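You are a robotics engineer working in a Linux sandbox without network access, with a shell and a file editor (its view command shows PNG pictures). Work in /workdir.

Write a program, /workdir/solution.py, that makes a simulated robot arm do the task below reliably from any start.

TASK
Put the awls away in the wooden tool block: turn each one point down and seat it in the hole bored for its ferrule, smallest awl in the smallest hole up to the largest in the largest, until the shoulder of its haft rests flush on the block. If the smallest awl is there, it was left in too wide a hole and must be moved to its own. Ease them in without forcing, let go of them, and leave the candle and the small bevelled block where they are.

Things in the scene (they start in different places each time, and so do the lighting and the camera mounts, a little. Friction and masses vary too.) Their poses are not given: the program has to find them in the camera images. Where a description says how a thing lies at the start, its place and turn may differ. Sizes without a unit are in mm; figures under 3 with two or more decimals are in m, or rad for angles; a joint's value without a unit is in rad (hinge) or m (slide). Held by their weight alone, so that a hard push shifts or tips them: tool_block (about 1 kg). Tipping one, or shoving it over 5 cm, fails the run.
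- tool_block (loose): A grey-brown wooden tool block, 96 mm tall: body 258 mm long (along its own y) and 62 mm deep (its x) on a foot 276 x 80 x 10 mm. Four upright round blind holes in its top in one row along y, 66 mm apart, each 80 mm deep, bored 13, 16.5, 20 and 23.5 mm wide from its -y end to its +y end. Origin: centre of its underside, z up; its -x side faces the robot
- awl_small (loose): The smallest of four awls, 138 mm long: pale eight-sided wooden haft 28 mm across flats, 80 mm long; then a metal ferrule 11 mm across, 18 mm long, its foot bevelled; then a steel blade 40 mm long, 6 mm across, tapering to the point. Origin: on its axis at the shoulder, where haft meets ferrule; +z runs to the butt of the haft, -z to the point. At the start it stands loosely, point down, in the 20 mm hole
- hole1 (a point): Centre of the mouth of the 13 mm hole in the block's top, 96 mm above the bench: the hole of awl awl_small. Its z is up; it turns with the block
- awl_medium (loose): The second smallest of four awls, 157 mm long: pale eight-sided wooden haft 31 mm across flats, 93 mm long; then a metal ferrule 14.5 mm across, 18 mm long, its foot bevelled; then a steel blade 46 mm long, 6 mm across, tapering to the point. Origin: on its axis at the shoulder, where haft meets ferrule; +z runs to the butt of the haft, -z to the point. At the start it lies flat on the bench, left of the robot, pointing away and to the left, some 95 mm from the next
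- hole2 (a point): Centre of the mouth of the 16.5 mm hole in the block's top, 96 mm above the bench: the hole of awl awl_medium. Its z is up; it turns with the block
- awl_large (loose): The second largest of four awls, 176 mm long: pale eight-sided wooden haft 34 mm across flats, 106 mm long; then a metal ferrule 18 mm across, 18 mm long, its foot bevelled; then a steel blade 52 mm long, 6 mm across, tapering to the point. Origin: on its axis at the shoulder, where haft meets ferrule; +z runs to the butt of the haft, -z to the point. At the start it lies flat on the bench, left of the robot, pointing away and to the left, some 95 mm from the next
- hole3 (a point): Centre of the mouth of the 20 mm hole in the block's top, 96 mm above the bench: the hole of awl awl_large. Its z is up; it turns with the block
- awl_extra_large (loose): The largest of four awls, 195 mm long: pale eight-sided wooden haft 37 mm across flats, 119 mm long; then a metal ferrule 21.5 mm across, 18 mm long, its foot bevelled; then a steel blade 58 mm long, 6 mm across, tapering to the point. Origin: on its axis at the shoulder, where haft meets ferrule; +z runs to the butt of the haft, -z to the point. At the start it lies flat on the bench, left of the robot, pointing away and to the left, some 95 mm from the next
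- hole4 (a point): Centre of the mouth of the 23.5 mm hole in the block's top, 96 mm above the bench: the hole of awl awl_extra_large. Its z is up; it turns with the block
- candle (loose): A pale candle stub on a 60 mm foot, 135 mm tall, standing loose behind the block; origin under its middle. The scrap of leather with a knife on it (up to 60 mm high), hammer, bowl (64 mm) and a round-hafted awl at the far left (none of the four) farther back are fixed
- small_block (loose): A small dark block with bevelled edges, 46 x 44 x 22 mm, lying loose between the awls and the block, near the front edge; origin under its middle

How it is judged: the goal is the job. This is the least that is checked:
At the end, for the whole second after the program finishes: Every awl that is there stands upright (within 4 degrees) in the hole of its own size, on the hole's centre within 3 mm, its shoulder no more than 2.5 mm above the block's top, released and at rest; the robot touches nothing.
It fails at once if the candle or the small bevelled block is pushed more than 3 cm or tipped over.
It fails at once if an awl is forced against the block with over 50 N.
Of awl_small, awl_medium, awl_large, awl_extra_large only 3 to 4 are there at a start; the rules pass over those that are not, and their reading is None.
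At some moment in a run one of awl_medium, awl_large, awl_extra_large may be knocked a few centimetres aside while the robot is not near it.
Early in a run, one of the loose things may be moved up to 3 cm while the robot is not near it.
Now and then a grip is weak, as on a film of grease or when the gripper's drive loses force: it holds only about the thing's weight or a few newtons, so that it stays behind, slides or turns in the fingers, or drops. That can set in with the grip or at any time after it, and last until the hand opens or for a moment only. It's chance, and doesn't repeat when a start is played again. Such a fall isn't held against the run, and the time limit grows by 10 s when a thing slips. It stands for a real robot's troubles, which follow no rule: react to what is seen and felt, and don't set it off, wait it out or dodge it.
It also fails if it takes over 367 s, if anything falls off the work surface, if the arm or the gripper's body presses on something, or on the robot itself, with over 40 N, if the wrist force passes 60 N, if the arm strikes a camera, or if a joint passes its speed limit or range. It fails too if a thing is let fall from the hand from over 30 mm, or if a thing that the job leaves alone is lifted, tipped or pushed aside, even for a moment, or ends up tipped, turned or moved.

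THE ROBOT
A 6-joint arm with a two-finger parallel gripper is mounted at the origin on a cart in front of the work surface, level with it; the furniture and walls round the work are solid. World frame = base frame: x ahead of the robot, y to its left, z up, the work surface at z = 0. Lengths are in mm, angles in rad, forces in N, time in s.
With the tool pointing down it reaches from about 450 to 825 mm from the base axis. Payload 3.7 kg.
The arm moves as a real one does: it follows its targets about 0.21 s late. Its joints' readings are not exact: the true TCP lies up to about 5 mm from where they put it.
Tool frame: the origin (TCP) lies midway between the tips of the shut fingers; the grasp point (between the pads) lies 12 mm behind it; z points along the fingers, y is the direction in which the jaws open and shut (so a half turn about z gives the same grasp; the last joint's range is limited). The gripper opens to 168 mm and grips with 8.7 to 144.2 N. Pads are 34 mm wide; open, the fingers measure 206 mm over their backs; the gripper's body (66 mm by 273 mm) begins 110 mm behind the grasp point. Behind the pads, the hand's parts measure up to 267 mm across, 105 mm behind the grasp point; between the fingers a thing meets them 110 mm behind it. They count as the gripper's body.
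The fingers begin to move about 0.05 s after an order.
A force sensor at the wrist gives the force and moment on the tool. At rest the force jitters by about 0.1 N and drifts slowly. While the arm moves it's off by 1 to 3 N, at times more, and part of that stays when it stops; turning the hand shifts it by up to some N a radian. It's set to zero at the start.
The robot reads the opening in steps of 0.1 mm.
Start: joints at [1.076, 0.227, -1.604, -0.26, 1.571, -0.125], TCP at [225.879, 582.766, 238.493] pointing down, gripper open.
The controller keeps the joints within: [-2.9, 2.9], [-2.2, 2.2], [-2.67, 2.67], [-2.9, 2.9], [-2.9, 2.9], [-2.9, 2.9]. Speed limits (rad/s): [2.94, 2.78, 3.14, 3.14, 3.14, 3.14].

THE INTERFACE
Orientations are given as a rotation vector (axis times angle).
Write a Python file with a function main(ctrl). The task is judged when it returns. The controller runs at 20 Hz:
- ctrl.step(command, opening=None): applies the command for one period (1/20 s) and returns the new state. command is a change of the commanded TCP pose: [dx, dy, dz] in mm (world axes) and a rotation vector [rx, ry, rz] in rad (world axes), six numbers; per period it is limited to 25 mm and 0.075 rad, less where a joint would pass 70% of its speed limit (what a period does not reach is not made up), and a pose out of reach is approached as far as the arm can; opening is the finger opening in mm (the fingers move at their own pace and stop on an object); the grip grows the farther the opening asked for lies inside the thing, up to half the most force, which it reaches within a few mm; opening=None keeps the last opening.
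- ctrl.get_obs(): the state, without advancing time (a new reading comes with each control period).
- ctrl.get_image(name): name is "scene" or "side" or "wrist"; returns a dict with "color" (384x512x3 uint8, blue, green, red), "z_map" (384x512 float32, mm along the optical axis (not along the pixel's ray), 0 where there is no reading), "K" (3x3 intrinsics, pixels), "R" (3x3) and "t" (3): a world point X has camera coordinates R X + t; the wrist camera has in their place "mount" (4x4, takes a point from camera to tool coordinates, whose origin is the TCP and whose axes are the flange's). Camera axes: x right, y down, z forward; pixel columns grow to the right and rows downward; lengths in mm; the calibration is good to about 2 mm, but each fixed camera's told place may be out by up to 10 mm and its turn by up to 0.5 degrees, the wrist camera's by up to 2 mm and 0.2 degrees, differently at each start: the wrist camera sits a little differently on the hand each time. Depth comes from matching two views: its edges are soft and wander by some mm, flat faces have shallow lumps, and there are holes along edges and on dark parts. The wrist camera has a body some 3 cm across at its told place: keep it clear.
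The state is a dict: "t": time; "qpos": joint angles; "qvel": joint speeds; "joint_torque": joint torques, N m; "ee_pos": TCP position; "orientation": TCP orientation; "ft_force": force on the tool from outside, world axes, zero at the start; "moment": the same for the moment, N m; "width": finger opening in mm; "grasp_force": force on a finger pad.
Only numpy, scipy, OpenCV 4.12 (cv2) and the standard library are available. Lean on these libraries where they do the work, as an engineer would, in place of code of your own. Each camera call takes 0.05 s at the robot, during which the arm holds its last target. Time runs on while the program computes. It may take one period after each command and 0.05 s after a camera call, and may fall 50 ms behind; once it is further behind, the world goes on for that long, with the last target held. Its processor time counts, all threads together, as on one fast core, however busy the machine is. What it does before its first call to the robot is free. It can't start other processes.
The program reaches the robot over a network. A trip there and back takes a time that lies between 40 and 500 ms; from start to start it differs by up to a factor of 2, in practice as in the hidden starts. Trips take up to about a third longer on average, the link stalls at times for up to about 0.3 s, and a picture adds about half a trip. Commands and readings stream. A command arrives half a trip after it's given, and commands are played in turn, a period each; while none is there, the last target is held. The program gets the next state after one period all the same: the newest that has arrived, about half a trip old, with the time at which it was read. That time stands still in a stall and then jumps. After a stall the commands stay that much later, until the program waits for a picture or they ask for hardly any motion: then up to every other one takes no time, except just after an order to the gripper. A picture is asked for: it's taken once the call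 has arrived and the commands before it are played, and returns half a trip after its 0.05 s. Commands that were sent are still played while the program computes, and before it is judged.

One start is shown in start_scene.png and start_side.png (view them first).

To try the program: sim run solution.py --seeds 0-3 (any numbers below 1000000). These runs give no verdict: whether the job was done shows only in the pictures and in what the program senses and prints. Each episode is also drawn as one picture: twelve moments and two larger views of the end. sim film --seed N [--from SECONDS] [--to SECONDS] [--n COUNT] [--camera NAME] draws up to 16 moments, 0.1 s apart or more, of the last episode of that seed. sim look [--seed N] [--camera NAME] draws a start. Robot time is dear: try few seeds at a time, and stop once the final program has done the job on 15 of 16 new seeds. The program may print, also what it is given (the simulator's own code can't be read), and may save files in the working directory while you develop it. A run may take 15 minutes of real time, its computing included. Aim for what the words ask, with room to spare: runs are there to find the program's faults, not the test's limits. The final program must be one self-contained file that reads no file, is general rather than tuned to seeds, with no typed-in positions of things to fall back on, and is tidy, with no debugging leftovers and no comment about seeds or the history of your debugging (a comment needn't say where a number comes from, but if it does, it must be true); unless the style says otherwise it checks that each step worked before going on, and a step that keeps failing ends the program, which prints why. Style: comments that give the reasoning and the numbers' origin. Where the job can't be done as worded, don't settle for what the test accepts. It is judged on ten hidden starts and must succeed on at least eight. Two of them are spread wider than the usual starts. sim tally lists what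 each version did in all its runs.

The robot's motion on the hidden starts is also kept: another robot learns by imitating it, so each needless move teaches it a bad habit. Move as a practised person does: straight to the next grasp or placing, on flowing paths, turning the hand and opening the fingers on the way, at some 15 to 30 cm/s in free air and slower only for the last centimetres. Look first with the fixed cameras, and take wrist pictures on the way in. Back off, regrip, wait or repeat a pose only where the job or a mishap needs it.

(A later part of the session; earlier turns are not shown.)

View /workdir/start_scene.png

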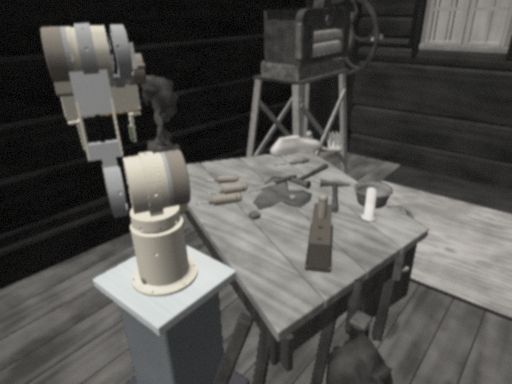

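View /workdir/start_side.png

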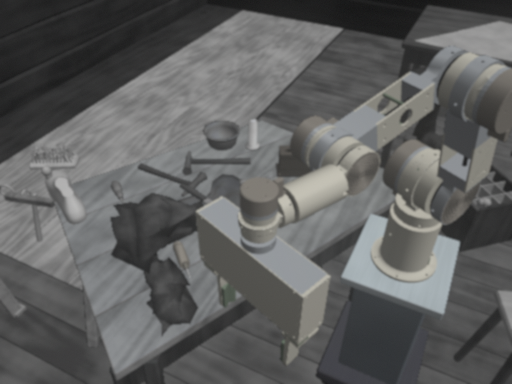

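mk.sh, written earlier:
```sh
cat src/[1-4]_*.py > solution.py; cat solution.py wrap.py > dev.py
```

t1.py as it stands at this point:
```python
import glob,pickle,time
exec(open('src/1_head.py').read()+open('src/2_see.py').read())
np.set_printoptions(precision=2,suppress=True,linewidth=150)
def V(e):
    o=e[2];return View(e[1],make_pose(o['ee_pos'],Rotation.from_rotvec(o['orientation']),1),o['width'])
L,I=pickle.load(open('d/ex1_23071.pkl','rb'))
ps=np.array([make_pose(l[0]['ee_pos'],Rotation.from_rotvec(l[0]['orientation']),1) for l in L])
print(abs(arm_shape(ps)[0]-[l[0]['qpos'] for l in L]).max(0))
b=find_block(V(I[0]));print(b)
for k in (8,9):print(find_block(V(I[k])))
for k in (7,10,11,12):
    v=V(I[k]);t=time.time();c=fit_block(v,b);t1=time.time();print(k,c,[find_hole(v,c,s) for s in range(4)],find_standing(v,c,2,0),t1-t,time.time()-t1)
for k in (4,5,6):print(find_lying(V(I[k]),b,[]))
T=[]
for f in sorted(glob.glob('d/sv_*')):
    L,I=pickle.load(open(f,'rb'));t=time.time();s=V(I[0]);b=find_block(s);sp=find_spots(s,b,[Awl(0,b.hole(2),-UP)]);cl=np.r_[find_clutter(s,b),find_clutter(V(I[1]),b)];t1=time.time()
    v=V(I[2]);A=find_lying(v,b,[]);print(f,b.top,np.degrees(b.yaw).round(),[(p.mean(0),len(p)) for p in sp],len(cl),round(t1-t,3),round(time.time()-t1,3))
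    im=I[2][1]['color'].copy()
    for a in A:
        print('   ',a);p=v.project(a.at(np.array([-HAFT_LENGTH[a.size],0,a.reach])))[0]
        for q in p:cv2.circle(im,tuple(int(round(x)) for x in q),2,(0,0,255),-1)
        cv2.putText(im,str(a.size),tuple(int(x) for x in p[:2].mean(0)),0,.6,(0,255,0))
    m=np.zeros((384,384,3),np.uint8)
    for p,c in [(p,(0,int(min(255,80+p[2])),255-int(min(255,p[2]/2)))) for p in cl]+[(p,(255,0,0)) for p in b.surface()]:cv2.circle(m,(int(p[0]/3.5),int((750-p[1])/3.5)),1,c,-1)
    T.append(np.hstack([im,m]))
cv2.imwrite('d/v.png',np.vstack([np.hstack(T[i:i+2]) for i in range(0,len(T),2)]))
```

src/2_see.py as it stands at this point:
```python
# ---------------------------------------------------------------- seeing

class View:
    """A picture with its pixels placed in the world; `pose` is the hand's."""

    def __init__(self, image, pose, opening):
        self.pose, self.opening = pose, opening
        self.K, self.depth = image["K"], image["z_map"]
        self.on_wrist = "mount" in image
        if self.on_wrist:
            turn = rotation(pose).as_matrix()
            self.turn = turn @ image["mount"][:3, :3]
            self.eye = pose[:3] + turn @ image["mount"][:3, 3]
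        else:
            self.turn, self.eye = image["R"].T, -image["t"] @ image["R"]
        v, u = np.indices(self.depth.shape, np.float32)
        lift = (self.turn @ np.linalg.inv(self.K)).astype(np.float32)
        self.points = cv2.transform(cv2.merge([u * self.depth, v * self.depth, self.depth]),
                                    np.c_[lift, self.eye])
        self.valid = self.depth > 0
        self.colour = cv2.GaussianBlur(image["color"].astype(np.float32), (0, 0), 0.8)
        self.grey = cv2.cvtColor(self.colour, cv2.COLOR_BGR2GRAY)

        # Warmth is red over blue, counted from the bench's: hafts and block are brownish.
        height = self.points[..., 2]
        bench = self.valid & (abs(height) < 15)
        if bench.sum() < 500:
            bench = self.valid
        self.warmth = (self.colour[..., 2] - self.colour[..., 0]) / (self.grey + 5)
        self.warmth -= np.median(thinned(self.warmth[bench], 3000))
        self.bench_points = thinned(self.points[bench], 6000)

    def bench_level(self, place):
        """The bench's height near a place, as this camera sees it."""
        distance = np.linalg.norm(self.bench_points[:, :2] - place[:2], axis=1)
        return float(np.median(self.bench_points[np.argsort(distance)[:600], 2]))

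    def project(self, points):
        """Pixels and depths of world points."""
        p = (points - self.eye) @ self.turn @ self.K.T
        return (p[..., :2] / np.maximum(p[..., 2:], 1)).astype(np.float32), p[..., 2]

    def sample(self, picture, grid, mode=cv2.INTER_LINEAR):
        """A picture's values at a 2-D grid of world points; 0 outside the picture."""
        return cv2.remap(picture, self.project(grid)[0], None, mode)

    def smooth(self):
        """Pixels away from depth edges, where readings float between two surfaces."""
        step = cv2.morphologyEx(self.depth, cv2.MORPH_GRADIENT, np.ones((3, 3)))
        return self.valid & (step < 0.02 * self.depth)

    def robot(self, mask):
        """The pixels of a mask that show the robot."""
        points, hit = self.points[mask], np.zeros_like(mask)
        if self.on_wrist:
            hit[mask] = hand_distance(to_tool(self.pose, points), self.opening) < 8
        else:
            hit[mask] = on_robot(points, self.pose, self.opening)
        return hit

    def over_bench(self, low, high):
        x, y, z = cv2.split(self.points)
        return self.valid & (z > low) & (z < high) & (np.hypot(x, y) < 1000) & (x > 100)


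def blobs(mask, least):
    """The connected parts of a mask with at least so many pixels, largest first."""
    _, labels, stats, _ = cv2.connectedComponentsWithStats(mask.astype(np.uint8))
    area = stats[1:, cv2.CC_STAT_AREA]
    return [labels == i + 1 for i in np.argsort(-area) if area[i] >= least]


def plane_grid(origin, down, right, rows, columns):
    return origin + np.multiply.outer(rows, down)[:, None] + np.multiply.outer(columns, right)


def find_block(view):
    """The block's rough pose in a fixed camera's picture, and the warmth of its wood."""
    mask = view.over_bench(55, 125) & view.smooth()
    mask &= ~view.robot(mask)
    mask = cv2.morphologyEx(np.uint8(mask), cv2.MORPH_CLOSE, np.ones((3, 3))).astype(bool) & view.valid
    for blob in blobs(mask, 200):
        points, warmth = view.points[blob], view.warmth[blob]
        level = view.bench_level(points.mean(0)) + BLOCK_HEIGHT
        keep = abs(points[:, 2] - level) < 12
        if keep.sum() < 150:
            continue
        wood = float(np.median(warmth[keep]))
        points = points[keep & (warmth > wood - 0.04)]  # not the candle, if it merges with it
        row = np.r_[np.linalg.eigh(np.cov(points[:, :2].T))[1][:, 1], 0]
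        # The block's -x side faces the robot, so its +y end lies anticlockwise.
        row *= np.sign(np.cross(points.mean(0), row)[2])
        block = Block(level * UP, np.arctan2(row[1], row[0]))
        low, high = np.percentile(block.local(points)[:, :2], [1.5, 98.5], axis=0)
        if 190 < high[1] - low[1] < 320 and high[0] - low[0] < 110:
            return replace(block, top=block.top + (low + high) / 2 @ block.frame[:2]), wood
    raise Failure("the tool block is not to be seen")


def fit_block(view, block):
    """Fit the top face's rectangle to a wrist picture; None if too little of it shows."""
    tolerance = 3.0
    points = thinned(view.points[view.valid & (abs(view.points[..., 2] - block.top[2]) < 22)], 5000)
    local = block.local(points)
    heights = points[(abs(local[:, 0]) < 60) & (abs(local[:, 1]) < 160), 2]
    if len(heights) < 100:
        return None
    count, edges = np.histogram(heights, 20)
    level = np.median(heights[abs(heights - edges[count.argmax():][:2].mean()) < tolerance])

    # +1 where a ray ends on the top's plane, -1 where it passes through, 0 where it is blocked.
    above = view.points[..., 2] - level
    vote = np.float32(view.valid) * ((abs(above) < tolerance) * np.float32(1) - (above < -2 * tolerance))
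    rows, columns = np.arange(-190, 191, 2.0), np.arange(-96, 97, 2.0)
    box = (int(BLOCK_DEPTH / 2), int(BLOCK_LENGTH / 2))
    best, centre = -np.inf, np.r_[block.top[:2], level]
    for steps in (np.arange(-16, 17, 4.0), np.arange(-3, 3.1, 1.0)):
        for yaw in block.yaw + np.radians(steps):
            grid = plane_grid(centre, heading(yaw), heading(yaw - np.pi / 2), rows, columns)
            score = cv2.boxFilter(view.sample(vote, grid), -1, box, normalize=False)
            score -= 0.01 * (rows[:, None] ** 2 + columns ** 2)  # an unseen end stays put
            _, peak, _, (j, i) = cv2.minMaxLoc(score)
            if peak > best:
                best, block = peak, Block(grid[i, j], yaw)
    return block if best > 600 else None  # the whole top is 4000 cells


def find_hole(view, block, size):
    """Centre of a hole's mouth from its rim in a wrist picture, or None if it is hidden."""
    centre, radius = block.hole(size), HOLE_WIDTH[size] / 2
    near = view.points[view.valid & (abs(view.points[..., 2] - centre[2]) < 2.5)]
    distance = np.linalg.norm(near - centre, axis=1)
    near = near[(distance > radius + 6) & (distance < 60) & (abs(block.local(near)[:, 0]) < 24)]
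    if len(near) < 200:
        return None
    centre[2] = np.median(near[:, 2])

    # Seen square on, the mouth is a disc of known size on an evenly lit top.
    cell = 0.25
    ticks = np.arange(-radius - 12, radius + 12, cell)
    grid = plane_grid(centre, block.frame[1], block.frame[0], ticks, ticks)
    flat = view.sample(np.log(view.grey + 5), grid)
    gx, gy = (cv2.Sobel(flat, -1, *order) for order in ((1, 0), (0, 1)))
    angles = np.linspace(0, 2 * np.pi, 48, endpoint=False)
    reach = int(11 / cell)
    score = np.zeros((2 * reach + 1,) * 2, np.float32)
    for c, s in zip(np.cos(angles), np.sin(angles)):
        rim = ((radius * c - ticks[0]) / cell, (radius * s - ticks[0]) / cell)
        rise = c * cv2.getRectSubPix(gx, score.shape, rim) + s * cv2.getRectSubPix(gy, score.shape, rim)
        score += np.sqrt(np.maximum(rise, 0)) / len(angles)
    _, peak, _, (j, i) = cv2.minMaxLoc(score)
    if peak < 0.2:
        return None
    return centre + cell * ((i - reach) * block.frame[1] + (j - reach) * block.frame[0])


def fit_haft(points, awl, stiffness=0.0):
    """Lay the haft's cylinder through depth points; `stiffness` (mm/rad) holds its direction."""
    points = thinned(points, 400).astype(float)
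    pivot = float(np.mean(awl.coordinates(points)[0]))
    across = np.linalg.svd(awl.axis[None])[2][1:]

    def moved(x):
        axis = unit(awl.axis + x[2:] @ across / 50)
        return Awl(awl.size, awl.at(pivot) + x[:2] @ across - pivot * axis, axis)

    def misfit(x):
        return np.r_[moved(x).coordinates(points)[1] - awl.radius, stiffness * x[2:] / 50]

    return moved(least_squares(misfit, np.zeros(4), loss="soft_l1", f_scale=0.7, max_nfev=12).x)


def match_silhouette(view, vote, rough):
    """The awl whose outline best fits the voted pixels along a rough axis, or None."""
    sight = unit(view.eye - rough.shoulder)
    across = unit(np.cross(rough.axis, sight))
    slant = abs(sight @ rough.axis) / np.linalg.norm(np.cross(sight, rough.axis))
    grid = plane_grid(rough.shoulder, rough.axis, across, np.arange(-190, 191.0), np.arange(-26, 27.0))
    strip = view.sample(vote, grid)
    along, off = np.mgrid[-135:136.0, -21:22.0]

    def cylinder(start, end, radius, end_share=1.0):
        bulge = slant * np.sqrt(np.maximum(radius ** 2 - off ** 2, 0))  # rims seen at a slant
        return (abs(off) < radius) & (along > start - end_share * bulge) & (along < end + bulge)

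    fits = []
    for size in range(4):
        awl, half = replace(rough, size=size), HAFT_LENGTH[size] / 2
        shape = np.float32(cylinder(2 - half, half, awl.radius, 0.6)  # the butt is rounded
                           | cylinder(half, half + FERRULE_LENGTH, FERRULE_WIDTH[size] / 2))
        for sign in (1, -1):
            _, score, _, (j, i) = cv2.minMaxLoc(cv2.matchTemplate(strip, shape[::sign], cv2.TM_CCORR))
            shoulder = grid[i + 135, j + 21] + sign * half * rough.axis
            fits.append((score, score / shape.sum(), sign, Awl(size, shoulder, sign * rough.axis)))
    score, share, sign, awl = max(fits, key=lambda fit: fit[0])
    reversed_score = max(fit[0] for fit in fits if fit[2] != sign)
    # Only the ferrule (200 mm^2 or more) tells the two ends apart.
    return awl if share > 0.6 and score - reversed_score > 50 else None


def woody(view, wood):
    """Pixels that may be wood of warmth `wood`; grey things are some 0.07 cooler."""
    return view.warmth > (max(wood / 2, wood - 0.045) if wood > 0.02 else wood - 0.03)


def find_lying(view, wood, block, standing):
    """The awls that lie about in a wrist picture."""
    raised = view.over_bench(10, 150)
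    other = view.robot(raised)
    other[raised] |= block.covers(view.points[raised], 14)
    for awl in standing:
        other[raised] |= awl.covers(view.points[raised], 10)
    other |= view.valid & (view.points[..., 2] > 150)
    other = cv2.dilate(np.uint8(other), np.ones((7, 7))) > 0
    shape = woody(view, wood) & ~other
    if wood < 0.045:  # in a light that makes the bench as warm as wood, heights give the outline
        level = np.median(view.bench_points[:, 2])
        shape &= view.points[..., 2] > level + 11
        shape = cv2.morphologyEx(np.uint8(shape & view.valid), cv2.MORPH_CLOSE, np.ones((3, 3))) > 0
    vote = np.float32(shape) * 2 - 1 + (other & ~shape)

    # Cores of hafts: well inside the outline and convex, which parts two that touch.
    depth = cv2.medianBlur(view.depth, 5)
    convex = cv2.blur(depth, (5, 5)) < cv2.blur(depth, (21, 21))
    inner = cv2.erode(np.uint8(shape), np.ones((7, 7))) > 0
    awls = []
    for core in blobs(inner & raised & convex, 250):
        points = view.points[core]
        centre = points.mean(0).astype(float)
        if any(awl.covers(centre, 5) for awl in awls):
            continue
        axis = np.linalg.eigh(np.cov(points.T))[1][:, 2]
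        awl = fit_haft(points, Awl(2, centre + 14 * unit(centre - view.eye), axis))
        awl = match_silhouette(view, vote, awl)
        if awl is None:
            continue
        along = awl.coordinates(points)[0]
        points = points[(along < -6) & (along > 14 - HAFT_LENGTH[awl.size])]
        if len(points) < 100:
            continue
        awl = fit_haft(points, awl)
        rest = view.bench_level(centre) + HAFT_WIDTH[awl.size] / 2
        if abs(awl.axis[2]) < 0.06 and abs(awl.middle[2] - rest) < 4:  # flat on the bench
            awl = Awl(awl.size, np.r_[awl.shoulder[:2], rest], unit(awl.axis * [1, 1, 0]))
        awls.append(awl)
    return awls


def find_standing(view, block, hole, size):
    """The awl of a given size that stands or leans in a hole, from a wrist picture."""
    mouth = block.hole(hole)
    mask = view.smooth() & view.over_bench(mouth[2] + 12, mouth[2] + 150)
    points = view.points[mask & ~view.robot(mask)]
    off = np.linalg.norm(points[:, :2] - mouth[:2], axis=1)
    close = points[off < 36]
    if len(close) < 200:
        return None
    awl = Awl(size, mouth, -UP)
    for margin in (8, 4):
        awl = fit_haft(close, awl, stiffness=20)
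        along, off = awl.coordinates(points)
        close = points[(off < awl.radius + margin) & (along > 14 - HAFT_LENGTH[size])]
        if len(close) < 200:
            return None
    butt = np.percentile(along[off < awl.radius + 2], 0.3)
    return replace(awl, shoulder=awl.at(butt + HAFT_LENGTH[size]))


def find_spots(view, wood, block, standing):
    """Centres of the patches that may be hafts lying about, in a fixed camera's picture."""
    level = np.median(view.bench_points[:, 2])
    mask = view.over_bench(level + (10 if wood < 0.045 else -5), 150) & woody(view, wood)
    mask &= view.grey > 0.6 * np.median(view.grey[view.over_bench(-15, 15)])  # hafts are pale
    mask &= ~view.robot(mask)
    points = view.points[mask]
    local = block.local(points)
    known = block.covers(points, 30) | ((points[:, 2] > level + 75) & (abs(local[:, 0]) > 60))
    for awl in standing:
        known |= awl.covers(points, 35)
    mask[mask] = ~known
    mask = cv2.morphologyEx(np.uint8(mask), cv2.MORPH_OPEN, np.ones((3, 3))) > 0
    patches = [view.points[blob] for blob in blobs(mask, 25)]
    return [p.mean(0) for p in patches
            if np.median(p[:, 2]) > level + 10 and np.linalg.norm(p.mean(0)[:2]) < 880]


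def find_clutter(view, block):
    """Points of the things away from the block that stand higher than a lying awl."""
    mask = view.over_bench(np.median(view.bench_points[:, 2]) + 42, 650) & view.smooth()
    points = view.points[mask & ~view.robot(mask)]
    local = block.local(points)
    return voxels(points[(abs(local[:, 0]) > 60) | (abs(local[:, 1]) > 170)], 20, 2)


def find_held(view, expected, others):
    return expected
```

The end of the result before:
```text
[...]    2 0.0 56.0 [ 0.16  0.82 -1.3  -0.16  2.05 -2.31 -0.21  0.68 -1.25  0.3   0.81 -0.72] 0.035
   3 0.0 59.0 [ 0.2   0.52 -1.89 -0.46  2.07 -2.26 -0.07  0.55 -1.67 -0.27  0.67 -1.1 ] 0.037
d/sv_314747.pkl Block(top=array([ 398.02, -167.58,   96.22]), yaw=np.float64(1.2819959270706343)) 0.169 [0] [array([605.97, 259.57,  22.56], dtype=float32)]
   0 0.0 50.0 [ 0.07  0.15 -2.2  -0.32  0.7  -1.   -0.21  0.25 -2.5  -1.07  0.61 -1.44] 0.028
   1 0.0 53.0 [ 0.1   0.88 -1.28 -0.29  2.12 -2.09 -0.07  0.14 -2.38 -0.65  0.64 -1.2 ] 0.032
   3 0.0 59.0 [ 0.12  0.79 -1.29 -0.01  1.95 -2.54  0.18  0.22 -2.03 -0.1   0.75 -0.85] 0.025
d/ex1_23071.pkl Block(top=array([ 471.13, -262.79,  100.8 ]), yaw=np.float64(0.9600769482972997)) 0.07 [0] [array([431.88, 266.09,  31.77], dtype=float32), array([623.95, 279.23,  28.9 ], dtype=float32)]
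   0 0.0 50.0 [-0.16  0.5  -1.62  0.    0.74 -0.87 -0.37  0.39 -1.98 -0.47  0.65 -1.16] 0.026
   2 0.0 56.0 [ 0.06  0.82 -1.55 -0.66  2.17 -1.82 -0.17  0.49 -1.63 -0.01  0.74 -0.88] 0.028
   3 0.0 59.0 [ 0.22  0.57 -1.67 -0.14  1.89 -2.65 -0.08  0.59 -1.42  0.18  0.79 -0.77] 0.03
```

```bash
cd /workdir; python3 - <<'E'
s=open('src/2_see.py').read()
s=s.replace("    shape = woody(view, wood) & ~other\n","    shape = (view.warmth > 0.55 * wood) & ~other\n").replace("shape &= view.points[..., 2] > level + 11","shape = woody(view, wood) & ~other & (view.points[..., 2] > level + 11)")
s=s.replace("blobs(inner & raised & convex, 250)","blobs(inner & raised & convex & woody(view, wood), 250)")
open('src/2_see.py','w').write(s)
E
sh mk.sh; sim run dev.py --seeds 0
```

```text
seed 0: ran (34.48 s, 0.26 s of it while the program computed)
  peaks (forces smoothed over 0.04 s; joint_speed as a share of its limit): {'wrist_N': 35.44, 'joint_speed': 0.29}
  printed:
    Traceback (most recent call last):
      File "/workdir/dev.py", line 958, in main
        try: _main(t)
             ~~~~~^^^
      File "/workdir/dev.py", line 942, in main
        Job(ctrl).run()
        ~~~~~~~~~~~~~^^
      File "/workdir/dev.py", line 938, in run
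        self.put_away(size)
        ~~~~~~~~~~~~~^^^^^^
      File "/workdir/dev.py", line 928, in put_away
        arm.follow(path(arm.pose, [(backed_off(arm.pose, 40), 150), (stepped_back(arm.pose), CRUISE)]), 30)
        ~~~~~~~~~~^^^^^^^^^^^^^^^^^^^^^^^^^^^^^^^^^^^^^^^^^^^^^^^^^^^^^^^^^^^^^^^^^^^^^^^^^^^^^^^^^^^^^^^^^
      File "/workdir/dev.py", line 629, in follow
        raise Setback("the hand met something")
    program.Setback: the hand met something
    {0: Awl(size=0, shoulder=array([ 490.05, -235.76,  100.8 ]), axis=array([-0., -0., -1.])), 3: Awl(size=3, shoulder=array([389.28, 299.19,  23.58]), axis=array([-0.93,  0.37, -0.  ])), 2: Awl(size=2, shoulder=array([622.95, 331.15,  22.18]), axis=array([-0.22,  0.98, -0.  ]))}
    felt 0 28.032 8.1083 [ 514.45 -225.28  134.6     0.94   -0.97    0.  ]
    held Awl(size=0, shoulder=array([26.2 ,  0.  , 19.32]), axis=array([0.82, 0.  , 0.57])) [ 438.2  -331.59   99.49] Block(top=array([ 502.04, -254.33,   99.47]), yaw=np.float64(0.9251703632574131))
    4 28.032 72.08295432123123
    3 28.032 72.08313689152419
    2 28.032 72.08396880610962
    1 28.323999999999998 53.38380503497319
    0.5 28.47 41.21877986981417
    end -4.200000000000415 -0.6558541664301458 [-1.7   5.16 16.45]
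    check Awl(size=0, shoulder=array([ 442.  , -328.57,  108.43]), axis=array([ 0.01, -0.  , -1.  ])) [ 442.89 -327.06  108.19]
    felt 2 33.58 25.0833 [630.89 302.88  19.35   1.8    0.61   0.  ]
    held Awl(size=2, shoulder=array([27.46, -0.  , 16.26]), axis=array([ 0.82, -0.  ,  0.57])) [ 513.86 -229.38  101.62] Block(top=array([ 492.71, -255.94,  101.7 ]), yaw=np.float64(0.9426236557773564))
    end 13.399999999999835 18.54319688709191 [-4.44  4.53 25.95]
    Traceback (most recent call last):
      File "/workdir/dev.py", line 958, in main
        try: _main(t)
             ~~~~~^^^
      File "/workdir/dev.py", line 942, in main
        Job(ctrl).run()
        ~~~~~~~~~~~~~^^
      File "/workdir/dev.py", line 938, in run
        self.put_away(size)
        ~~~~~~~~~~~~~^^^^^^
      File "/workdir/dev.py", line 928, in put_away
        arm.follow(path(arm.pose, [(backed_off(arm.pose, 40), 150), (stepped_back(arm.pose), CRUISE)]), 30)
        ~~~~~~~~~~^^^^^^^^^^^^^^^^^^^^^^^^^^^^^^^^^^^^^^^^^^^^^^^^^^^^^^^^^^^^^^^^^^^^^^^^^^^^^^^^^^^^^^^^^
      File "/workdir/dev.py", line 629, in follow
        raise Setback("the hand met something")
    program.Setback: the hand met something
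    
    d/run_294650.pkl
seed 0 drawn, picture: /workdir/pics/film_15_0.png
1 run
```

```bash
cd /workdir; cat > lib.py <<'E'
exec(open('t3.py').read().split('#--')[0])
import sys
def load(n):return pickle.load(open('d/run_%s.pkl'%n,'rb'))
def trace(L,a,b,k=1):
    c=np.cumsum([l[1][:3] for l in L],0)+L[0][0]['ee_pos']
    for l,p in list(zip(L,c))[::k]:
        o=l[0]
        if a<=o['t']<=b:print('%.2f'%o['t'],'cmd',p.round(1),'ee',o['ee_pos'].round(1),'F',o['ft_force'].round(1),'M',o['moment'].round(2),'w %.1f g %.0f op %.1f'%(o['width'],o['grasp_force'],l[2]))
E
python3 - <<'E'
exec(open('/workdir/lib.py').read())
L,I,_=load(294650)
print([(i,e[0],round(e[2]['t'],1)) for i,e in enumerate(I)])
trace(L,15.5,20.6,2);print();trace(L,23.4,25.6,2);print();trace(L,29,35,2)
T=[cv2.convertScaleAbs(I[k][1]['color'],alpha=1.5) for k in range(3,len(I))][:8]
while len(T)<8:T.append(T[0]*0)
cv2.imwrite('d/v.png',np.vstack([np.hstack(T[:4]),np.hstack(T[4:])]))
E
```

View /workdir/d/v.png

```text
[(0, 'scene', 0.2), (1, 'side', 0.6), (2, 'wrist', 3.7), (3, 'wrist', 6.2), (4, 'wrist', 10.3), (5, 'wrist', 14.7), (6, 'wrist', 20.1), (7, 'wrist', 23.1), (8, 'wrist', 28.7), (9, 'wrist', 31.0)]
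15.61 cmd [ 437.7 -332.2  147.8] ee [ 437.9 -331.7  151.9] F [ 0.  -0.7 -1.4] M [ 1.9  -1.41  0.01] w 27.7 g 17 op 26.5
15.72 cmd [ 437.7 -332.2  147. ] ee [ 437.9 -331.7  151. ] F [ 0.2 -0.5 -1.3] M [ 1.91 -1.42  0.01] w 27.7 g 17 op 26.5
15.81 cmd [ 437.7 -332.2  146.2] ee [ 437.9 -331.7  150.3] F [-0.4 -0.2 -0.8] M [ 1.89 -1.25 -0.12] w 27.7 g 17 op 26.5
15.88 cmd [ 437.7 -332.2  145.4] ee [ 437.9 -331.7  149.7] F [-0.5 -0.  -1.2] M [ 2.   -1.28 -0.16] w 27.7 g 17 op 26.5
15.98 cmd [ 437.7 -332.2  144.6] ee [ 437.8 -331.7  148.8] F [-0.7  0.2 -1.2] M [ 2.01 -1.24 -0.21] w 27.7 g 17 op 26.5
16.12 cmd [ 437.7 -332.2  143.8] ee [ 437.9 -331.7  147.8] F [-0.8  0.2 -1.1] M [ 2.01 -1.21 -0.24] w 27.7 g 17 op 26.5
16.22 cmd [ 437.7 -332.2  143. ] ee [ 437.9 -331.7  147. ] F [-1.   0.1 -1.1] M [ 2.01 -1.18 -0.26] w 27.7 g 17 op 26.5
16.30 cmd [ 437.7 -332.2  142.2] ee [ 437.9 -331.7  146.3] F [-1.   0.  -1.2] M [ 2.01 -1.17 -0.28] w 27.7 g 17 op 26.5
16.38 cmd [ 437.7 -332.2  141.4] ee [ 437.9 -331.7  145.7] F [-1.4 -0.  -1.1] M [ 2.01 -1.16 -0.29] w 27.7 g 17 op 26.5
16.51 cmd [ 437.7 -332.2  140.6] ee [ 437.9 -331.7  144.7] F [-1.1  0.5 -1. ] M [ 2.03 -1.14 -0.31] w 27.7 g 17 op 26.5
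16.61 cmd [ 437.7 -332.2  139.8] ee [ 437.9 -331.7  143.9] F [-1.1  0.4 -1.2] M [ 2.04 -1.15 -0.31] w 27.7 g 17 op 26.5
16.71 cmd [ 437.7 -332.2  139. ] ee [ 437.9 -331.7  143.1] F [-1.3  0.6 -1. ] M [ 2.03 -1.13 -0.32] w 27.7 g 17 op 26.5
16.81 cmd [ 437.7 -332.2  138.2] ee [ 437.9 -331.7  142.3] F [-1.2  0.6 -1.1] M [ 2.05 -1.14 -0.33] w 27.7 g 17 op 26.5
16.91 cmd [ 437.7 -332.2  137.4] ee [ 437.9 -331.7  141.5] F [-1.   0.3 -1.1] M [ 2.04 -1.12 -0.35] w 27.7 g 17 op 26.5
17.02 cmd [ 437.7 -332.2  136.6] ee [ 437.9 -331.7  140.6] F [-1.2  0.3 -0.9] M [ 2.04 -1.11 -0.35] w 27.7 g 17 op 26.5
17.12 cmd [ 437.7 -332.2  135.8] ee [ 437.9 -331.7  139.8] F [-1.2  0.6 -0.6] M [ 2.05 -1.12 -0.36] w 27.7 g 17 op 26.5
17.19 cmd [ 437.7 -332.2  135. ] ee [ 437.9 -331.7  139.2] F [-1.2  0.4 -1. ] M [ 2.03 -1.12 -0.36] w 27.7 g 17 op 26.5
17.32 cmd [ 437.7 -332.2  134.2] ee [ 437.9 -331.8  138.2] F [-1.3  0.4 -1.1] M [ 2.04 -1.12 -0.34] w 27.7 g 17 op 26.5
17.37 cmd [ 437.7 -332.2  133.4] ee [ 437.9 -331.8  137.8] F [-1.3  0.4 -1.2] M [ 2.05 -1.12 -0.35] w 27.7 g 17 op 26.5
17.48 cmd [ 437.7 -332.2  132.6] ee [ 437.9 -331.8  137. ] F [-1.1  0.6 -1.3] M [ 2.05 -1.12 -0.36] w 27.7 g 17 op 26.5
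17.61 cmd [ 437.7 -332.2  131.8] ee [ 437.9 -331.8  135.9] F [-1.2  0.6 -1.3] M [ 2.02 -1.17 -0.31] w 27.7 g 17 op 26.5
17.71 cmd [ 437.7 -332.2  131. ] ee [ 438.  -331.9  135.3] F [-1.6  0.8  0.7] M [ 1.74 -0.87 -0.39] w 27.7 g 17 op 26.5
17.78 cmd [ 437.7 -332.2  130.2] ee [ 438.  -332.   134.8] F [-1.4  0.9  0.9] M [ 1.74 -0.87 -0.4 ] w 27.7 g 17 op 26.5
17.91 cmd [ 437.7 -332.2  129.4] ee [ 438.  -332.   133.8] F [-1.1  1.2  0.7] M [ 1.75 -0.9  -0.37] w 27.7 g 17 op 26.5
18.01 cmd [ 437.7 -332.2  128.6] ee [ 438.  -331.9  132.9] F [-1.2  1.   0.9] M [ 1.74 -0.91 -0.36] w 27.7 g 17 op 26.5
18.10 cmd [ 437.7 -332.2  127.8] ee [ 437.9 -331.9  132.1] F [-1.1  0.9  0.9] M [ 1.73 -0.91 -0.36] w 27.7 g 17 op 26.5
18.20 cmd [ 437.7 -332.2  127.4] ee [ 437.9 -331.9  131.3] F [-1.1  0.7  0.6] M [ 1.74 -0.92 -0.35] w 27.7 g 17 op 26.5
18.30 cmd [ 437.7 -332.2  127.4] ee [ 438.2 -332.3  131.1] F [-1.1  2.4  7. ] M [ 0.84  0.01 -0.65] w 27.4 g 41 op 26.5
18.38 cmd [ 437.7 -332.2  127.4] ee [ 438.5 -332.6  131. ] F [-1.4  3.2  9.6] M [ 0.47  0.38 -0.75] w 27.4 g 41 op 26.5
18.48 cmd [ 437.7 -332.2  127.4] ee [ 438.9 -333.1  130.9] F [-1.7  3.9 13.1] M [-0.1   0.94 -0.9 ] w 27.4 g 41 op 26.5
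18.60 cmd [ 437.7 -332.2  127.4] ee [ 439.1 -333.5  130.9] F [-2.   4.8 16. ] M [-0.51  1.33 -1.02] w 27.4 g 41 op 48.0
18.71 cmd [ 437.7 -332.2  127.4] ee [ 439.2 -333.6  130.9] F [-2.   4.9 16.5] M [-0.59  1.43 -1.05] w 27.4 g 41 op 48.0
18.79 cmd [ 437.8 -332.1  127.5] ee [ 439.3 -333.6  130.9] F [-2.   4.8 16.5] M [-0.6   1.46 -1.07] w 27.4 g 41 op 48.0
18.91 cmd [ 438.9 -330.5  128.8] ee [ 438.5 -332.2  128.8] F [-0.1 -0.2 -1.7] M [ 1.91 -1.35 -0.05] w 34.9 g 0 op 48.0
19.00 cmd [ 442.5 -325.6  133.1] ee [ 438.  -332.   127.9] F [-0.2 -0.9 -1.2] M [ 1.83 -1.36  0.01] w 45.4 g 0 op 48.0
19.10 cmd [ 448.8 -317.   140.9] ee [ 438.  -331.9  127.8] F [ 0.1 -0.7 -0.8] M [ 1.8  -1.34  0.02] w 47.7 g 0 op 48.0
19.22 cmd [ 456.8 -305.9  152.7] ee [ 437.3 -331.6  127.4] F [-0.4 -0.7 -0.6] M [ 1.78 -1.34  0.01] w 48.0 g 0 op 48.0
19.29 cmd [ 466.  -293.3  169. ] ee [ 437.  -330.6  127.2] F [-1.  -1.2 -1.9] M [ 1.84 -1.35 -0.01] w 48.0 g 0 op 48.0
19.38 cmd [ 474.5 -281.7  185.6] ee [ 439.  -327.8  129.5] F [-0.9 -1.6 -2.3] M [ 1.82 -1.36  0.  ] w 48.0 g 0 op 48.0
19.48 cmd [ 479.5 -274.7  195.8] ee [ 443.9 -321.8  135.4] F [-1.1 -1.5 -1.8] M [ 1.8  -1.35  0.  ] w 48.0 g 0 op 48.0
19.61 cmd [ 481.  -272.7  198.8] ee [ 452.7 -310.4  147.2] F [-0.2 -0.3 -3. ] M [ 1.85 -1.38 -0.01] w 48.0 g 0 op 48.0
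20.15 cmd [ 481.2 -272.3  199. ] ee [ 480.7 -272.9  197.9] F [ 0.  -0.6 -0.7] M [ 1.82 -1.34 -0.  ] w 48.0 g 0 op 100.0
20.26 cmd [ 482.4 -268.3  198.1] ee [ 480.6 -272.7  198.5] F [-0.  -0.6 -0.9] M [ 1.81 -1.34  0.01] w 48.0 g 0 op 100.0
20.37 cmd [ 486.4 -255.1  195.5] ee [ 480.7 -272.6  198.8] F [-0.2 -0.7 -0.8] M [ 1.8  -1.33  0.01] w 48.6 g 0 op 100.0
20.46 cmd [ 493.2 -232.9  190.9] ee [ 480.9 -272.3  199. ] F [-0.2 -0.7 -1.3] M [ 1.82 -1.34  0.02] w 58.8 g 0 op 100.0
20.56 cmd [ 501.2 -206.9  185.6] ee [ 482.  -270.8  199.2] F [ 0.3 -1.3 -0.8] M [ 1.72 -1.32  0.07] w 73.7 g 0 op 100.0

23.45 cmd [639.5 261.2  78.2] ee [641.3 249.7  93.6] F [-0.9 -0.1  0.7] M [-1.55 -0.32  0.02] w 97.5 g 0 op 56.0
23.57 cmd [638.  270.7  65.8] ee [641.1 250.   93.1] F [-0.4 -0.3  0.9] M [-1.55 -0.33  0.  ] w 81.9 g 0 op 56.0
23.67 cmd [636.2 279.8  53.1] ee [641.7 251.2  92.2] F [-1.7 -0.7  1.1] M [-1.58 -0.31  0.03] w 66.4 g 0 op 56.0
23.78 cmd [634.3 287.9  41.3] ee [642.3 256.1  87.2] F [ 0.5 -0.4  2.9] M [-1.52 -0.33 -0.  ] w 56.9 g 0 op 56.0
23.88 cmd [632.8 294.4  31.7] ee [640.6 263.5  77.1] F [-0.4 -0.6  1.2] M [-1.55 -0.32  0.02] w 56.1 g 0 op 56.0
23.98 cmd [631.8 298.8  25.4] ee [638.4 271.5  65.7] F [ 0.1 -0.9  0.6] M [-1.53 -0.33  0.01] w 56.1 g 0 op 56.0
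24.06 cmd [631.3 301.3  21.7] ee [636.4 278.4  55.6] F [-1.3  0.6 -0.6] M [-1.55 -0.33  0.02] w 56.1 g 0 op 56.0
24.06 cmd [631.  302.5  19.9] ee [636.4 278.4  55.6] F [-1.3  0.6 -0.6] M [-1.55 -0.33  0.02] w 56.1 g 0 op 56.0
24.06 cmd [630.9 302.9  19.4] ee [636.4 278.4  55.6] F [-1.3  0.6 -0.6] M [-1.55 -0.33  0.02] w 56.1 g 0 op 56.0
24.38 cmd [630.9 302.9  19.4] ee [631.1 297.4  27.3] F [-1.4  0.4 -0.7] M [-1.57 -0.33  0.03] w 56.1 g 0 op 56.0
24.43 cmd [630.9 302.9  19.4] ee [631.  298.2  26.2] F [-1.2  0.  -0. ] M [-1.57 -0.33  0.03] w 56.1 g 0 op 56.0
24.57 cmd [630.9 302.9  19.4] ee [632.8 299.4  26.4] F [-0.3 -0.3  1.6] M [-1.5  -0.35 -0.  ] w 56.1 g 0 op 24.0
24.67 cmd [630.9 302.9  19.4] ee [632.7 300.8  24.6] F [-1.   0.2  1.2] M [-1.51 -0.33  0.01] w 56.1 g 0 op 24.0
24.75 cmd [630.9 302.9  19.4] ee [631.7 301.9  22. ] F [-1.3 -0.2  0.2] M [-1.55 -0.32  0.02] w 56.1 g 0 op 24.0
24.88 cmd [630.9 302.9  19.4] ee [631.  302.9  20.1] F [-0.9  0.1  0.4] M [-1.55 -0.34  0.02] w 54.2 g 0 op 24.0
24.97 cmd [630.9 302.9  19.4] ee [631.1 303.1  20.1] F [-0.8  0.   0.7] M [-1.54 -0.34  0.02] w 42.8 g 0 op 24.0
25.08 cmd [630.9 302.9  19.4] ee [631.2 303.1  20.1] F [-0.7 -0.1 -0.2] M [-1.68 -0.37  0.  ] w 33.6 g 72 op 24.0
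25.14 cmd [630.9 302.9  19.9] ee [631.2 303.1  20.1] F [-0.9 -0.4  0.3] M [-1.62 -0.32  0.04] w 33.6 g 72 op 24.0
25.24 cmd [630.9 302.9  23.1] ee [631.2 303.2  20.1] F [-0.9 -0.6  1.3] M [-1.53 -0.27  0.06] w 33.6 g 72 op 24.0
25.38 cmd [630.9 302.9  31.9] ee [631.3 303.2  20.1] F [-0.7 -0.7  1.8] M [-1.5  -0.3   0.03] w 33.6 g 72 op 24.0
25.48 cmd [630.8 302.7  47.2] ee [631.3 303.3  20.1] F [-0.7 -0.7  2.2] M [-1.46 -0.31  0.03] w 33.6 g 72 op 24.0
25.57 cmd [630.1 299.2  66.2] ee [631.3 303.3  20.1] F [-0.5 -0.8  1.9] M [-1.46 -0.35  0.  ] w 33.6 g 72 op 24.0

29.01 cmd [ 516.3 -222.9  230.2] ee [ 517.4 -220.4  235.6] F [-0.3 -0.8 -1.6] M [ 1.94 -1.37  0.02] w 33.6 g 72 op 32.1
29.11 cmd [ 515.2 -225.5  224. ] ee [ 517.4 -220.5  235.6] F [-0.1 -0.4 -1.8] M [ 2.01 -1.43  0.02] w 33.6 g 67 op 32.1
29.22 cmd [ 513.9 -228.4  216.8] ee [ 517.3 -220.6  235.6] F [-0.4 -0.5 -2.2] M [ 2.05 -1.41 -0.02] w 33.6 g 66 op 32.1
29.31 cmd [ 512.8 -230.8  209.8] ee [ 517.7 -221.2  234.9] F [-0.3 -0.4 -0.8] M [ 1.97 -1.41  0.03] w 33.6 g 66 op 32.1
29.42 cmd [ 512.3 -232.1  203.3] ee [ 517.  -222.6  231.1] F [-0.1 -0.5 -0.6] M [ 1.99 -1.41  0.01] w 33.6 g 66 op 32.1
29.52 cmd [ 512.1 -232.5  197.1] ee [ 515.7 -224.8  225.4] F [-0.6  0.8 -1.8] M [ 2.   -1.41  0.  ] w 33.6 g 66 op 32.1
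29.61 cmd [ 512.1 -232.5  191.1] ee [ 514.5 -227.2  219.3] F [-0.6  0.4 -2.6] M [ 2.   -1.43  0.  ] w 33.6 g 66 op 32.1
29.67 cmd [ 512.1 -232.5  185.1] ee [ 513.7 -228.7  215.3] F [-0.3 -0.6 -2.5] M [ 2.01 -1.43  0.02] w 33.6 g 66 op 32.1
29.81 cmd [ 512.1 -232.5  179.1] ee [ 512.7 -231.1  206. ] F [-0.3  0.  -1.8] M [ 2.01 -1.43  0.01] w 33.6 g 66 op 32.1
29.88 cmd [ 512.1 -232.5  173.1] ee [ 512.5 -231.6  201.3] F [ 0.1 -0.7 -2.2] M [ 2.01 -1.43  0.01] w 33.6 g 66 op 32.1
29.99 cmd [ 512.1 -232.5  167.1] ee [ 512.5 -231.9  194.7] F [ 0.   0.2 -2.4] M [ 2.02 -1.43  0.01] w 33.6 g 66 op 32.1
30.09 cmd [ 512.1 -232.5  161.5] ee [ 512.5 -231.9  188.6] F [-0.2 -0.7 -1.6] M [ 2.02 -1.44  0.01] w 33.6 g 66 op 32.1
30.15 cmd [ 512.1 -232.5  157.4] ee [ 512.5 -232.   185.1] F [-0.6 -0.6 -1.5] M [ 2.03 -1.43 -0.  ] w 33.6 g 66 op 32.1
30.15 cmd [ 512.1 -232.5  155.6] ee [ 512.5 -232.   185.1] F [-0.6 -0.6 -1.5] M [ 2.03 -1.43 -0.  ] w 33.6 g 66 op 32.1
30.41 cmd [ 512.1 -232.5  155.2] ee [ 512.4 -232.1  169.7] F [ 0.7 -0.8 -2. ] M [ 2.03 -1.46  0.01] w 33.6 g 66 op 32.1
30.50 cmd [ 512.1 -232.5  155.2] ee [ 512.1 -232.   165.1] F [-0.2 -0.3 -2.7] M [ 2.08 -1.47 -0.  ] w 33.6 g 66 op 32.1
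30.60 cmd [ 512.1 -232.5  155.2] ee [ 512.3 -232.1  162. ] F [ 0.1 -0.7 -1.8] M [ 2.03 -1.45  0.02] w 33.6 g 66 op 32.1
31.05 cmd [ 512.1 -232.5  154.8] ee [ 512.4 -232.1  156.1] F [-0.2 -0.5 -1.8] M [ 2.02 -1.43  0.01] w 33.6 g 66 op 32.1
31.13 cmd [ 512.1 -232.5  154. ] ee [ 512.4 -232.1  156. ] F [-0.2 -0.6 -1.7] M [ 2.02 -1.43  0.  ] w 33.6 g 66 op 32.1
31.26 cmd [ 512.1 -232.5  153.2] ee [ 512.4 -232.1  155.9] F [-0.1 -0.5 -1.8] M [ 2.02 -1.44  0.01] w 33.6 g 66 op 32.1
31.32 cmd [ 512.1 -232.5  152.4] ee [ 512.4 -232.1  155.8] F [ 0.  -0.5 -1.7] M [ 2.01 -1.44  0.01] w 33.6 g 66 op 32.1
31.43 cmd [ 512.1 -232.5  151.6] ee [ 512.4 -232.1  155.5] F [-0.1 -0.8 -1.7] M [ 2.01 -1.44  0.01] w 33.6 g 66 op 32.1
31.53 cmd [ 512.1 -232.5  150.8] ee [ 512.4 -232.1  154.7] F [ 0.1 -0.5 -1.5] M [ 2.02 -1.43  0.01] w 33.6 g 66 op 32.1
31.63 cmd [ 512.1 -232.5  150. ] ee [ 512.3 -232.1  153.9] F [-0.1 -0.4 -1.7] M [ 2.02 -1.44  0.01] w 33.6 g 66 op 32.1
31.75 cmd [ 512.1 -232.5  149.2] ee [ 512.3 -232.1  153.1] F [-0.2 -0.3 -1.7] M [ 2.02 -1.43  0.01] w 33.6 g 66 op 32.1
31.82 cmd [ 512.1 -232.5  148.4] ee [ 512.3 -232.1  152.7] F [ 0.1 -0.4 -1.6] M [ 2.03 -1.43  0.01] w 33.6 g 66 op 32.1
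31.82 cmd [ 512.1 -232.5  147.6] ee [ 512.3 -232.1  152.7] F [ 0.1 -0.4 -1.6] M [ 2.03 -1.43  0.01] w 33.6 g 66 op 32.1
32.06 cmd [ 512.1 -232.5  146.8] ee [ 512.4 -232.2  151.1] F [-0.5  0.4  1.2] M [ 1.59 -0.99 -0.13] w 33.6 g 66 op 32.1
32.11 cmd [ 512.1 -232.5  146. ] ee [ 512.6 -232.4  151. ] F [-0.8  0.5  3.4] M [ 1.21 -0.58 -0.26] w 33.6 g 66 op 32.1
32.22 cmd [ 512.1 -232.5  145.6] ee [ 512.9 -232.7  150.9] F [-1.4  0.8  6.8] M [ 0.65 -0.02 -0.43] w 33.6 g 66 op 32.1
32.30 cmd [ 512.1 -232.5  145.6] ee [ 513.1 -232.9  150.9] F [-1.9  1.5  9.8] M [ 0.22  0.5  -0.64] w 33.6 g 66 op 32.1
32.45 cmd [ 512.1 -232.5  145.6] ee [ 513.7 -233.5  150.8] F [-2.6  2.5 16.3] M [-0.84  1.44 -0.85] w 33.6 g 66 op 32.1
32.57 cmd [ 512.1 -232.5  145.6] ee [ 514.3 -234.   150.8] F [-3.6  3.2 21.7] M [-1.75  2.29 -1.1 ] w 33.6 g 66 op 32.1
32.65 cmd [ 512.1 -232.5  145.6] ee [ 514.6 -234.4  150.8] F [-5.2  4.9 27.6] M [-2.42  3.45 -1.71] w 33.6 g 66 op 54.0
32.74 cmd [ 512.1 -232.5  145.6] ee [ 514.7 -234.5  150.7] F [-7.3  7.3 31.9] M [-2.79  4.44 -2.38] w 33.6 g 66 op 54.0
32.86 cmd [ 512.2 -232.4  145.7] ee [ 514.7 -234.4  150.5] F [ 4.1 -0.8  3.7] M [ 1.51 -1.38  0.35] w 34.2 g 0 op 54.0
32.94 cmd [ 512.2 -232.4  145.7] ee [ 513.  -232.5  147.4] F [-0.4 -0.3 -1.2] M [ 1.87 -1.29 -0.03] w 43.2 g 0 op 54.0
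```

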